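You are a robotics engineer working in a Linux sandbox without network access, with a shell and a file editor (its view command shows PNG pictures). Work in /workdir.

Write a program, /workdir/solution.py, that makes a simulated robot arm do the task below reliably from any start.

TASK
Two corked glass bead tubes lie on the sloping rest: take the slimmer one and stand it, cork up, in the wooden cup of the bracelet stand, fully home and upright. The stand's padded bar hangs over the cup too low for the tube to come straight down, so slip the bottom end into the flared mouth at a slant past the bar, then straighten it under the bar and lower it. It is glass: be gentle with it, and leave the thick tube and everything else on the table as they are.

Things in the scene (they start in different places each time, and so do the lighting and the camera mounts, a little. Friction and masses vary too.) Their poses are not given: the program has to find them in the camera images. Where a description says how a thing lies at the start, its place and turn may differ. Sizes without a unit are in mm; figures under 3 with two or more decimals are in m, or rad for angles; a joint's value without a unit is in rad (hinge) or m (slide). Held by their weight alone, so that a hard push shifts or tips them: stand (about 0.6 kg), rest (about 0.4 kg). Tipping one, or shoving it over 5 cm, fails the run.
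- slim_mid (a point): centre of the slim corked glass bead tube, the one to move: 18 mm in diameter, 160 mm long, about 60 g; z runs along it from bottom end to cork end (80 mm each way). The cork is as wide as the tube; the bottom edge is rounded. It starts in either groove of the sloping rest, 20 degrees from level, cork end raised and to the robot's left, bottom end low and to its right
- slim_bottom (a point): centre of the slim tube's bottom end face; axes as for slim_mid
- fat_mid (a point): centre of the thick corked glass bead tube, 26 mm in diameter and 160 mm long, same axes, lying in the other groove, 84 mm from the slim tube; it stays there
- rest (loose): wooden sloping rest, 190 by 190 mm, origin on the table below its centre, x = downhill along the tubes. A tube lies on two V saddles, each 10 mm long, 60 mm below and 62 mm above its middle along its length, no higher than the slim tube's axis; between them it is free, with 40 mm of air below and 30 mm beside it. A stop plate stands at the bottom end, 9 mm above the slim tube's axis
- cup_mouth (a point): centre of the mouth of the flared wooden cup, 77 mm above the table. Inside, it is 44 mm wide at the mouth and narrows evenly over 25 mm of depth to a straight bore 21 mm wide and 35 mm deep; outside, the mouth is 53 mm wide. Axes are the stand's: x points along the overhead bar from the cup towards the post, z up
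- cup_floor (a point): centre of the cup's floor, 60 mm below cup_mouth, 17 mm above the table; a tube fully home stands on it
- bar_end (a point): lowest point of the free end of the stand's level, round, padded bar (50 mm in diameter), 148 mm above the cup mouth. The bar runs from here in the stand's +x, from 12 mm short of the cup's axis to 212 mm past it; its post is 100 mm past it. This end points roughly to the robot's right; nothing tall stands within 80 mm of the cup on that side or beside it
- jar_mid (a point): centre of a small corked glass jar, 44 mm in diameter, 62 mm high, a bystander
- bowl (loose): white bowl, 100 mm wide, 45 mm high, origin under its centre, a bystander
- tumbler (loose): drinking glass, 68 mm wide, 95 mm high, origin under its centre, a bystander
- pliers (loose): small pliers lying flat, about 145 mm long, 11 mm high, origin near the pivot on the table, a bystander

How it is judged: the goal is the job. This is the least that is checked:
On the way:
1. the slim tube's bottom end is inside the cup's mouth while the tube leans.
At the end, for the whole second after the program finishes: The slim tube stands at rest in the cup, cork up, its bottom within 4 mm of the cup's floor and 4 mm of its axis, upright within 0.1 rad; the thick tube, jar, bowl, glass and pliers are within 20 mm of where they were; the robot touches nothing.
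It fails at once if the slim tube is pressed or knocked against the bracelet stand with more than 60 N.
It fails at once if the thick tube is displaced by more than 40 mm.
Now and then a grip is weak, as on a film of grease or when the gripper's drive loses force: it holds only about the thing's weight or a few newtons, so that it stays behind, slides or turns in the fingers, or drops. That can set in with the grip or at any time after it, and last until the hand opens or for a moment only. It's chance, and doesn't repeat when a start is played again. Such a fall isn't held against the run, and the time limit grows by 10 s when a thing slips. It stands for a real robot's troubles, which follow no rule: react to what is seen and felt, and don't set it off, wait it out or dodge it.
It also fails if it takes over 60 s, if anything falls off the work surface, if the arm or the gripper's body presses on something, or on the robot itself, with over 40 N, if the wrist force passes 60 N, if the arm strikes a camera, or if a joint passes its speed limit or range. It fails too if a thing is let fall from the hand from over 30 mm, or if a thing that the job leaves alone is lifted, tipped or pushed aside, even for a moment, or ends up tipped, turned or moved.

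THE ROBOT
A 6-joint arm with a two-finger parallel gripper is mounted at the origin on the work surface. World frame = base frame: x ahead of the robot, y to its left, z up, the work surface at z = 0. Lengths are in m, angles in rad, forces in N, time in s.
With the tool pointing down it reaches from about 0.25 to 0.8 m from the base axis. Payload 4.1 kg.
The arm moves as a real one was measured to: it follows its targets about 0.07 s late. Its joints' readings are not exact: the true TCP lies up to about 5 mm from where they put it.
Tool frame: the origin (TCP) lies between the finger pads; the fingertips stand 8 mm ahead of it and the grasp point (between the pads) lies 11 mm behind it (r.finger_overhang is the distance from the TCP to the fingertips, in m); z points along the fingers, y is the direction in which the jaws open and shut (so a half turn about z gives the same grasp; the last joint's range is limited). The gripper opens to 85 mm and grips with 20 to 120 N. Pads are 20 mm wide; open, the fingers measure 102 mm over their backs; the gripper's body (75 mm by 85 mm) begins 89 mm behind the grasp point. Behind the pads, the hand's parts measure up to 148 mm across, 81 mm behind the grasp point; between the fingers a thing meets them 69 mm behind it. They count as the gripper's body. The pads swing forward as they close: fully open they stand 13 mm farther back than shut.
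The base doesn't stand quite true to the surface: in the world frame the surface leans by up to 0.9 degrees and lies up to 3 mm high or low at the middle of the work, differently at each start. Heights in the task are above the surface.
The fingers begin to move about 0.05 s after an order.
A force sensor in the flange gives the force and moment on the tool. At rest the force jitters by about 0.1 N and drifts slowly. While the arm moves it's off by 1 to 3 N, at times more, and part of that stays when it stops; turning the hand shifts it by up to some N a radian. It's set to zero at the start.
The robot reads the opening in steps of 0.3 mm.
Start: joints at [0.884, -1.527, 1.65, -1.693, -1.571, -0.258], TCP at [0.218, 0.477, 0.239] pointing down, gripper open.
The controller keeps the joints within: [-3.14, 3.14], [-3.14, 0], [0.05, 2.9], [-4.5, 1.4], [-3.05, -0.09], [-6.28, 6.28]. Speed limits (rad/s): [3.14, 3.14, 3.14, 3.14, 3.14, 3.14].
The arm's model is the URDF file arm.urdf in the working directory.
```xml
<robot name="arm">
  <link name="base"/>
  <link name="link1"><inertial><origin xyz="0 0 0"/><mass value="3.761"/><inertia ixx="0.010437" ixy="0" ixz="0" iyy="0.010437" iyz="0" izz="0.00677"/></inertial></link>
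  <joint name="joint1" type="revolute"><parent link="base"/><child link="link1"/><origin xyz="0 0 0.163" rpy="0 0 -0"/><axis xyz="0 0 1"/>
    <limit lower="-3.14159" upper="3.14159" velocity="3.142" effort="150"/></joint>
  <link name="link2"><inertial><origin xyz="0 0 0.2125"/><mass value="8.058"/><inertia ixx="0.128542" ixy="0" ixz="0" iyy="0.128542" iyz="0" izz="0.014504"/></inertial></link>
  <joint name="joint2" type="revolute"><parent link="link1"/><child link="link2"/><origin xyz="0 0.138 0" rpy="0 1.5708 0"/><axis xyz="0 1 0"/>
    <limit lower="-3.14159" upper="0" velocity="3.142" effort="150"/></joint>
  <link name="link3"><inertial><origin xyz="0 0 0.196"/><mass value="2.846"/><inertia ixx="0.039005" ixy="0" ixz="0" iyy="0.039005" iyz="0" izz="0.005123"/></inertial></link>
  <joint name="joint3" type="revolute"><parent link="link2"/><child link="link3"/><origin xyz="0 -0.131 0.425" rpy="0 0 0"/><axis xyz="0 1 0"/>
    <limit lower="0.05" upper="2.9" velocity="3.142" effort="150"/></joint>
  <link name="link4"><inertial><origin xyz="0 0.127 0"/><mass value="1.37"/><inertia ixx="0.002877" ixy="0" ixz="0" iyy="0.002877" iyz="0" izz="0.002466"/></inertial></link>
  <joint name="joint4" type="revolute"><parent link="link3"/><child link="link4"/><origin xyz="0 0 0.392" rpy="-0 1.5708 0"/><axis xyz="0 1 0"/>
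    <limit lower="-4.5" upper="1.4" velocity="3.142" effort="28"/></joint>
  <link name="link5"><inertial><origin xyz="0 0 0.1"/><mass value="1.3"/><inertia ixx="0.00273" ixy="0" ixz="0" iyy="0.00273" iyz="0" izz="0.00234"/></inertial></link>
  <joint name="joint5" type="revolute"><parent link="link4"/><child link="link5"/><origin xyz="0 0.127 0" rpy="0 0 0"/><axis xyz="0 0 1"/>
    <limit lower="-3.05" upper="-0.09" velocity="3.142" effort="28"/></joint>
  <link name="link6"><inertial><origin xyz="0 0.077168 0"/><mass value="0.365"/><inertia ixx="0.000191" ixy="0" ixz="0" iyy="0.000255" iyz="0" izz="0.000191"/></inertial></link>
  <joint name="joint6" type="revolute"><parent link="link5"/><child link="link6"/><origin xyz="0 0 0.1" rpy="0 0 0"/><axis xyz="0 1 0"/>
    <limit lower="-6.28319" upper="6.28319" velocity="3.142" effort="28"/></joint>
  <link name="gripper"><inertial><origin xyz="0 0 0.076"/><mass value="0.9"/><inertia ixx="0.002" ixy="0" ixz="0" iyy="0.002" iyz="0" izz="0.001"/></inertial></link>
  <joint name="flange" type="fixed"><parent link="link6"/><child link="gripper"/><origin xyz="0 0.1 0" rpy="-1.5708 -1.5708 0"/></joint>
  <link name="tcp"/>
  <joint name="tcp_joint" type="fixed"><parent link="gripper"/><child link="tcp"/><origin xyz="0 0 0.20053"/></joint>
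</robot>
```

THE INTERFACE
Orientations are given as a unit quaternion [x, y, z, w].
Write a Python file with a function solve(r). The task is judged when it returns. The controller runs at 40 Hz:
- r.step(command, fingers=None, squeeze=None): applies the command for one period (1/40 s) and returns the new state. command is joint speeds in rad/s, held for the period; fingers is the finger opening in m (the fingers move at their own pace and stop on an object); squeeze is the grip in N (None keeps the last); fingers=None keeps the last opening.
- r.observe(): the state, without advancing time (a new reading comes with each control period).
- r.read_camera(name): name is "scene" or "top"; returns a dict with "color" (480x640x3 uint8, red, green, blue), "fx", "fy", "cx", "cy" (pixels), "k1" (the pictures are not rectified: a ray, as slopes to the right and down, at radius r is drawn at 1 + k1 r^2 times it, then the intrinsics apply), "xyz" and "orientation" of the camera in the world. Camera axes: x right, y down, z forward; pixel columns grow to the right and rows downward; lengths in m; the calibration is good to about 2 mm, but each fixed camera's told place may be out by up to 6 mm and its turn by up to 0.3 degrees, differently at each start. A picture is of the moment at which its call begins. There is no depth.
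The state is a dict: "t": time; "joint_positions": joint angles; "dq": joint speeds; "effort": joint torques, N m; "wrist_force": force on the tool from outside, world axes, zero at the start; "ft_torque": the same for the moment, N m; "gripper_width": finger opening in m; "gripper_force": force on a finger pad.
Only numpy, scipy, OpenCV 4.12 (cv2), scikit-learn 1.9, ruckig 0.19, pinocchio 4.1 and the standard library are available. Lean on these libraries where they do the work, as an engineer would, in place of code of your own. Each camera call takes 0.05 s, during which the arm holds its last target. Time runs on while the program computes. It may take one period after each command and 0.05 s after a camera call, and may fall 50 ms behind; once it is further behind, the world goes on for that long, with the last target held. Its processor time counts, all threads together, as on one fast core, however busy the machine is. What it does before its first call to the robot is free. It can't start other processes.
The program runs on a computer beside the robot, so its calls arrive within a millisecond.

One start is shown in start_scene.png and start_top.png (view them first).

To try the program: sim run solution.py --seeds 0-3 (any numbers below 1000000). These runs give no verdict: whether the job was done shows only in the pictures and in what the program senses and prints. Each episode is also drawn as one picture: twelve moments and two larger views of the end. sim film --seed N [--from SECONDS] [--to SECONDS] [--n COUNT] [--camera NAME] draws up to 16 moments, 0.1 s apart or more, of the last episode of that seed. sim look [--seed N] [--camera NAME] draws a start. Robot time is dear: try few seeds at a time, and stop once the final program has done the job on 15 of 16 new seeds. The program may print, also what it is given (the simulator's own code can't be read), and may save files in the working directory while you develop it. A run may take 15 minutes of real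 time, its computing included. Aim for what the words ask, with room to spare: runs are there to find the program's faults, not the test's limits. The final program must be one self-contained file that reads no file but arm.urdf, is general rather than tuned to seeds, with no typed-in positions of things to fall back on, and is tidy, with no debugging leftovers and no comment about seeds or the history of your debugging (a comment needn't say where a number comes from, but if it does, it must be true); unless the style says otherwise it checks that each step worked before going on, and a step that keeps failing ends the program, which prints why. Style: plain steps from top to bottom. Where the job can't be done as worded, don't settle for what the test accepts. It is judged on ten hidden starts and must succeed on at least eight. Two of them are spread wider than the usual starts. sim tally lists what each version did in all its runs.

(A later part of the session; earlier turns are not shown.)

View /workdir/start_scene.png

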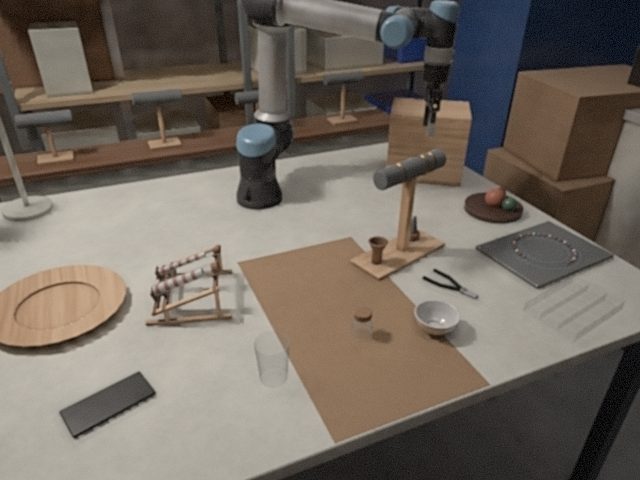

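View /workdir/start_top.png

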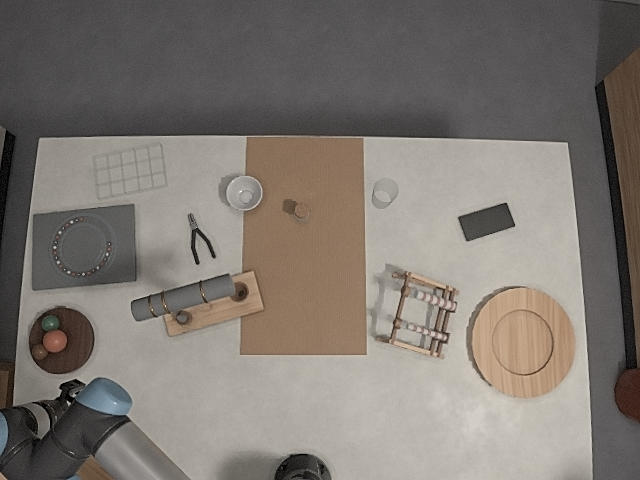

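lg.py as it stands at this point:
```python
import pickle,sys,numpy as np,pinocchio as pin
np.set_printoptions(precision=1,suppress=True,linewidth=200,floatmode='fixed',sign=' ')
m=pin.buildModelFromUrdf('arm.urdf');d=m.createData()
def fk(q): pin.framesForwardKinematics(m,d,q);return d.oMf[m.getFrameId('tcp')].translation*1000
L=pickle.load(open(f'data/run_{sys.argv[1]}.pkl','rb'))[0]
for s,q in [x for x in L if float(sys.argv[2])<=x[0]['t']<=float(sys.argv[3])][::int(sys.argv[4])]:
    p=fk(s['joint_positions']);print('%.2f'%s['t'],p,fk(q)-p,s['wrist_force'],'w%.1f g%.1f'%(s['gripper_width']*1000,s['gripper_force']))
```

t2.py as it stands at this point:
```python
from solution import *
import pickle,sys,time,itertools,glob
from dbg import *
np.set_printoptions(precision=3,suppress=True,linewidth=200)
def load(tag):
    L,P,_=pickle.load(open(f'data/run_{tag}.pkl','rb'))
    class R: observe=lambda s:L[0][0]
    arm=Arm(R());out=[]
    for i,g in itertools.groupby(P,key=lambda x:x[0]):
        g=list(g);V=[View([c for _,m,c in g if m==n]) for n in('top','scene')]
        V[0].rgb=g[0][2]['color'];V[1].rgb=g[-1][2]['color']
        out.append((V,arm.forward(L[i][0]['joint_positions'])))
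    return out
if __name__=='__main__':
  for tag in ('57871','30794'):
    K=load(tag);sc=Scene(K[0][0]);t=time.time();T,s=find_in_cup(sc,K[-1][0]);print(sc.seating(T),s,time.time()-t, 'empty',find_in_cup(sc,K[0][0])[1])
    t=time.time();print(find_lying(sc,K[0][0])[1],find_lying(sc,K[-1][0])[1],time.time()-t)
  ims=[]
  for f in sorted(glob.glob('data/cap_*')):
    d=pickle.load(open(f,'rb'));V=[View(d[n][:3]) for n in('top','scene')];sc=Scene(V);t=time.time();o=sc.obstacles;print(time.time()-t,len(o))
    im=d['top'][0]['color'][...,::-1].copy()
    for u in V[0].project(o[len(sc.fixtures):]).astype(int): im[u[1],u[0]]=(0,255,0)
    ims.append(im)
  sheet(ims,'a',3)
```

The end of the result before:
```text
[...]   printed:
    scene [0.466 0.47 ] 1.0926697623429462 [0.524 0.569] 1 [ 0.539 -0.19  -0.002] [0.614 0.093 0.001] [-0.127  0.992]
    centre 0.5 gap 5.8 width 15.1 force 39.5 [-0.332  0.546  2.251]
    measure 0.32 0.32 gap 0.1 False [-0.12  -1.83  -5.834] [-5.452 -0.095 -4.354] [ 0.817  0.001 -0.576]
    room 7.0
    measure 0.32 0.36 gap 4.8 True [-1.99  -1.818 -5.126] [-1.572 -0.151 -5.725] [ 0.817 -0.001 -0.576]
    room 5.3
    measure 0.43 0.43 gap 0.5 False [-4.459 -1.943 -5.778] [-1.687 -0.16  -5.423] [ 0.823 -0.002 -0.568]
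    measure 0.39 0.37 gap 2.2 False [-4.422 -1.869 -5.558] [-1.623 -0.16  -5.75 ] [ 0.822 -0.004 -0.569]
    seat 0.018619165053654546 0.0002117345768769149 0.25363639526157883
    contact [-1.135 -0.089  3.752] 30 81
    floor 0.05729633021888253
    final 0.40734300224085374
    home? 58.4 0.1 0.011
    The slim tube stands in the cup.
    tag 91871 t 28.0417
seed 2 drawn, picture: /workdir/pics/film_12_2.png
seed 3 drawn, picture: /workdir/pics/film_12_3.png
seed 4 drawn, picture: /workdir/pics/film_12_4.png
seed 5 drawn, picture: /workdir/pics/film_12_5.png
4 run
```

```bash
cd /workdir; python3 lg.py 09947 7.0 9.6 2; echo; python3 lg.py 32034 8.4 27 22; cat > t3.py <<'E'
from t2 import *
for tag in sys.argv[1:]:
    K=load(tag);sc=Scene(K[0][0]);o=[]
    for sh,T,s in((EMPTY_REST[sc.side],sc.rest,sc.rest_shifts),(STAND,sc.stand,sc.shifts)):
        p=[fit(sh,[(V[1],lambda p:pose(s[1])@T@pose([p[0],p[1],0],p[2]*Z),())],np.zeros(3),np.zeros(3),np.array([.02,.02,.2]))[0] for V in(K[0][0],K[-1][0])]
        o.append((p[1]-p[0])*1000)
    print(tag,'rest moved',o[0].round(1),'stand moved',o[1].round(1))
E
python3 t3.py 57871 30794 49167 32034 09947 91871
```

```bash
cd /workdir; sim film --seed 4 --from 7.5 --to 9.7 --n 6 --camera scene
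```

```text
7.01 [ 465.6 -260.7   95.0] [-0.0 -0.6 -2.1] [ 1.5 -0.0  1.0] w52.0 g0.0
7.06 [ 465.5 -261.1   93.3] [-0.0 -0.6 -2.1] [ 1.3 -0.3  1.1] w52.0 g0.0
7.11 [ 465.5 -261.6   91.7] [-0.0 -0.6 -2.1] [ 1.1 -0.1  0.5] w52.0 g0.0
7.16 [ 465.5 -262.0   90.0] [-0.0 -0.6 -2.1] [ 1.4 -0.3  0.5] w52.0 g0.0
7.21 [ 465.5 -262.5   88.3] [-0.0 -0.6 -2.1] [ 1.3 -0.4  0.8] w52.0 g0.0
7.26 [ 465.5 -262.9   86.6] [-0.0 -0.6 -2.1] [ 1.3  0.1  1.1] w52.0 g0.0
7.31 [ 465.5 -263.4   84.9] [-0.0 -0.6 -2.1] [ 2.2 -0.0  1.2] w52.0 g0.0
7.36 [ 465.5 -263.8   83.3] [-0.0 -0.6 -2.1] [ 1.6  0.0  0.8] w52.0 g0.0
7.41 [ 465.5 -264.3   81.6] [-0.0 -0.6 -2.1] [ 1.6 -0.0  0.7] w52.0 g0.2
7.46 [ 465.6 -264.8   80.0] [-0.1 -0.5 -2.2] [ 2.3  0.4  1.9] w52.0 g0.6
7.51 [ 465.6 -265.2   78.5] [-0.1 -0.2 -0.7] [ 2.7  0.2  1.5] w52.0 g0.8
7.56 [ 465.6 -265.3   78.0] [-0.1 -0.0 -0.1] [ 2.4  0.4  1.7] w52.0 g0.7
7.61 [ 465.6 -265.3   77.9] [-0.1  0.0 -0.1] [ 2.1  0.5  1.5] w52.0 g0.5
7.66 [ 465.6 -265.3   77.9] [-0.1  0.0 -0.1] [ 2.0  0.4  1.6] w52.0 g0.5
7.71 [ 465.6 -265.3   77.9] [-0.1  0.0 -0.1] [ 2.0  0.2  1.4] w52.0 g0.4
7.76 [ 465.6 -265.3   77.9] [-0.1  0.0 -0.1] [ 2.2  0.1  0.8] w52.0 g0.4
7.81 [ 465.6 -265.3   77.9] [-0.1  0.0 -0.1] [ 1.9  0.1  0.9] w52.0 g0.4
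7.86 [ 465.6 -265.3   77.9] [-0.1  0.0 -0.1] [ 2.0  0.2  0.9] w52.0 g0.4
7.91 [ 465.6 -265.3   77.9] [-0.1  0.0 -0.1] [ 1.9  0.2  0.9] w52.0 g0.4
7.96 [ 465.6 -265.3   77.9] [-0.1  0.0 -0.1] [ 1.8  0.3  1.0] w52.0 g0.4
8.01 [ 465.5 -265.3   77.9] [-0.1  0.0 -0.1] [ 1.2  0.2  0.4] w51.3 g0.0
8.06 [ 465.5 -265.3   77.9] [-0.2 -0.0 -0.0] [ 1.4  0.2  0.2] w50.0 g0.0
8.11 [ 465.1 -265.3   77.8] [-2.8  0.1 -0.0] [ 3.5 -0.2 -0.3] w51.3 g0.9
8.16 [ 462.8 -265.3   77.9] [-6.6  0.1 -0.0] [ 5.5 -1.2 -0.5] w51.3 g1.0
8.21 [ 457.7 -265.1   77.8] [-7.1  0.2  0.0] [ 3.7 -0.8  0.5] w51.3 g0.7
8.26 [ 452.4 -265.0   77.8] [-3.6  0.1  0.0] [ 1.0  0.4  1.6] w51.3 g0.4
8.31 [ 449.6 -264.9   77.8] [-0.8 -0.0 -0.0] [ 1.2  0.1  1.2] w51.3 g0.4
8.36 [ 448.9 -265.0   78.0] [-0.1  0.0 -0.1] [ 1.0  0.4  0.5] w49.7 g0.0
8.41 [ 448.8 -265.0   77.9] [ 0.0  0.0 -0.1] [ 1.2  0.1  0.5] w45.1 g0.0
8.46 [ 448.8 -265.0   77.9] [ 0.0  0.0 -0.1] [ 1.3  0.0  0.5] w40.5 g0.0
8.51 [ 449.0 -265.0   78.0] [-0.2  0.1 -0.2] [ 1.9  0.1  1.0] w35.5 g0.1
8.56 [ 449.0 -265.0   78.0] [-0.2  0.1 -0.2] [ 2.3 -0.2  1.2] w30.9 g0.3
8.61 [ 449.0 -265.0   78.0] [-0.2  0.1 -0.2] [ 2.5 -0.3  1.3] w26.3 g0.3
8.66 [ 449.0 -265.0   78.0] [-0.2  0.1 -0.2] [ 2.6 -0.5  1.6] w21.7 g0.4
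8.71 [ 448.9 -265.0   78.0] [-0.1  0.1 -0.2] [ 0.3  1.4  5.9] w17.1 g15.1
8.76 [ 449.1 -265.1   78.2] [-0.3  0.2 -0.4] [ 1.5 -0.2  3.7] w15.5 g38.7
8.81 [ 449.1 -265.1   78.2] [-0.3  0.2 -0.4] [ 1.6 -0.1  4.0] w15.5 g38.8
8.86 [ 449.1 -265.1   78.2] [-0.3  0.2 -0.4] [ 1.8 -0.1  3.9] w15.5 g38.8
8.91 [ 449.1 -265.1   78.2] [-0.3  0.2 -0.4] [ 1.7  0.2  4.2] w15.5 g38.8
8.96 [ 449.1 -265.1   78.2] [-0.3  0.2 -0.4] [ 1.8  0.0  4.1] w15.5 g38.8
9.01 [ 449.1 -265.1   78.2] [-0.3  0.2 -0.2] [ 1.8 -0.3  3.5] w15.5 g38.8
9.06 [ 449.0 -265.0   78.3] [-0.2  0.1  0.9] [ 2.0 -0.8  0.2] w15.5 g38.8
9.11 [ 448.8 -264.9   79.1] [ 0.0 -0.1  2.8] [ 1.5 -0.3 -0.3] w15.5 g38.8
9.16 [ 448.6 -264.8   81.2] [ 0.2 -0.1  4.5] [ 1.1  0.1 -0.6] w15.5 g38.8
9.21 [ 448.6 -264.8   84.7] [ 0.2 -0.1  5.6] [ 1.3  0.4  0.2] w15.5 g38.8
9.26 [ 448.7 -264.8   89.1] [ 0.1 -0.1  5.8] [ 1.4 -0.6 -0.5] w15.5 g38.8
9.31 [ 448.8 -264.9   93.6] [ 0.0 -0.0  5.1] [ 1.2  0.1  0.4] w15.5 g38.8
9.36 [ 448.8 -264.9   97.7] [-0.0  0.0  3.7] [ 1.5 -0.2  0.8] w15.5 g38.8
9.41 [ 448.9 -265.0  100.7] [-0.1  0.1  1.9] [ 1.2  0.5  0.6] w15.5 g38.8
9.46 [ 448.9 -265.0  102.3] [-0.1  0.1  0.5] [ 1.3 -0.6  0.9] w15.5 g38.8
9.51 [ 448.9 -265.0  102.9] [-0.1  0.1  0.3] [ 1.3 -0.3  0.3] w15.5 g38.8
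9.56 [ 448.8 -264.8  103.2] [ 0.0  0.3  1.9] [ 1.4 -0.6 -0.6] w15.5 g38.8

8.42 [ 604.3 -300.2   74.0] [-0.0 -0.0 -0.0] [-0.4  0.0 -0.8] w42.4 g0.0
8.97 [ 604.3 -300.2   74.0] [-0.0 -0.0 -0.0] [-0.3 -0.0 -0.7] w27.0 g0.0
9.52 [ 607.7 -300.3   74.0] [ 0.1  0.0  0.0] [-1.5 -0.1 -0.2] w18.4 g0.4
10.07 [ 607.7 -300.2   76.0] [ 0.2 -0.1  3.8] [-0.4  0.7 -2.8] w17.1 g11.2
10.62 [ 607.5 -298.5  106.9] [  0.4   1.6  10.0] [-0.7 -1.5 -4.0] w14.8 g45.3
11.17 [ 608.3 -279.8  210.0] [-0.2  0.1 -0.0] [-0.6  0.1 -1.2] w14.8 g45.4
11.72 [ 607.4 -275.5  209.9] [-0.2  1.5  0.1] [-0.8  0.3 -1.8] w14.8 g45.4
12.27 [ 603.4 -248.2  209.9] [-0.7  4.8  0.1] [-0.2  0.0 -0.8] w14.8 g45.4
12.82 [ 595.0 -192.0  209.9] [-1.1  7.7  0.1] [-0.4 -1.6 -1.9] w14.8 g45.4
13.37 [ 583.9 -117.5  209.9] [-1.3  8.7  0.1] [ 0.3 -3.3  0.7] w14.8 g45.5
13.92 [572.9 -43.8 209.9] [-1.0  7.4  0.1] [-0.9 -1.5 -2.1] w14.8 g45.6
14.47 [ 564.8   10.6  209.9] [-0.6  4.4  0.1] [-1.8 -0.7 -0.8] w14.8 g45.6
15.02 [ 561.1   35.8  209.9] [-0.2  1.1  0.1] [-2.5 -1.9 -1.3] w14.8 g45.6
15.57 [ 560.6   39.0  210.0] [ 0.0  0.0  0.1] [-1.7 -1.4 -0.8] w14.8 g45.6
17.57 [ 560.6   39.0  209.9] [ 0.0  0.0  0.1] [-2.1 -0.8 -0.7] w14.8 g45.6
18.12 [ 560.6   39.0  210.0] [ 0.0  0.0  0.0] [-1.1 -1.2 -0.1] w14.8 g45.5
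18.67 [ 560.6   39.0  210.0] [-0.0  0.0  0.0] [-0.2 -0.4 -0.5] w14.8 g45.5
19.64 [ 559.9   65.3  201.0] [-0.5 11.7 -3.8] [ 0.2 -1.1  0.6] w14.8 g45.5
20.19 [ 557.1  147.4  173.6] [ 0.1  0.4 -0.2] [-0.6 -0.6 -0.3] w14.8 g45.5
21.16 [ 557.2  147.8  173.4] [ 0.0  0.0 -0.1] [-0.9 -0.9 -0.3] w14.8 g45.5
21.71 [ 557.0  149.6  156.9] [-0.0  0.4 -3.2] [ 0.1 -0.4  0.6] w14.8 g45.6
22.26 [ 556.8  151.7  139.2] [ 0.0 -0.0 -0.0] [-0.5 -0.5  0.1] w14.8 g45.6
23.25 [ 556.8  151.7  139.1] [-0.0  0.2  0.1] [-0.2 -0.4  0.0] w14.8 g45.6
23.80 [ 552.7  161.8  138.2] [-0.7  1.9 -0.3] [-0.3  0.5 -0.3] w14.8 g45.6
24.35 [ 549.0  171.3  136.1] [ 0.1 -0.2 -0.1] [-0.6  1.3  0.1] w14.8 g45.6
24.90 [ 549.0  171.2  134.4] [ 0.1 -0.1 -0.9] [-0.7  1.1  0.3] w14.8 g45.6
25.45 [ 549.2  171.3  118.7] [ 0.1 -0.1 -2.1] [-0.8  1.2  0.6] w14.8 g45.5
26.00 [ 549.4  171.3  105.6] [ 0.1 -0.1 -0.3] [-0.6  1.2 -0.6] w14.8 g45.5
26.55 [ 549.5  171.3  104.3] [ 0.1 -0.1 -0.3] [-0.6  1.1 -0.1] w14.8 g45.5
57871 rest moved [ 0.3  0.  -2.9] stand moved [ 0.3 -0.1  0.9]
30794 rest moved [ 0.9 -0.4  8.3] stand moved [-0.   0.1 -1.3]
49167 rest moved [ 0.3  0.  -6.7] stand moved [ 0.4  0.4 -2.3]
32034 rest moved [  0.1   0.1 -10.5] stand moved [-0.7  0.4 -2.3]
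09947 rest moved [ 0.6 -3.9  1.6] stand moved [-0.2 -0.1  1.2]
91871 rest moved [ 0.3  0.  -3.2] stand moved [-0.3 -0.6  3.7]
```

```text
picture: /workdir/pics/part_0_4.png
```

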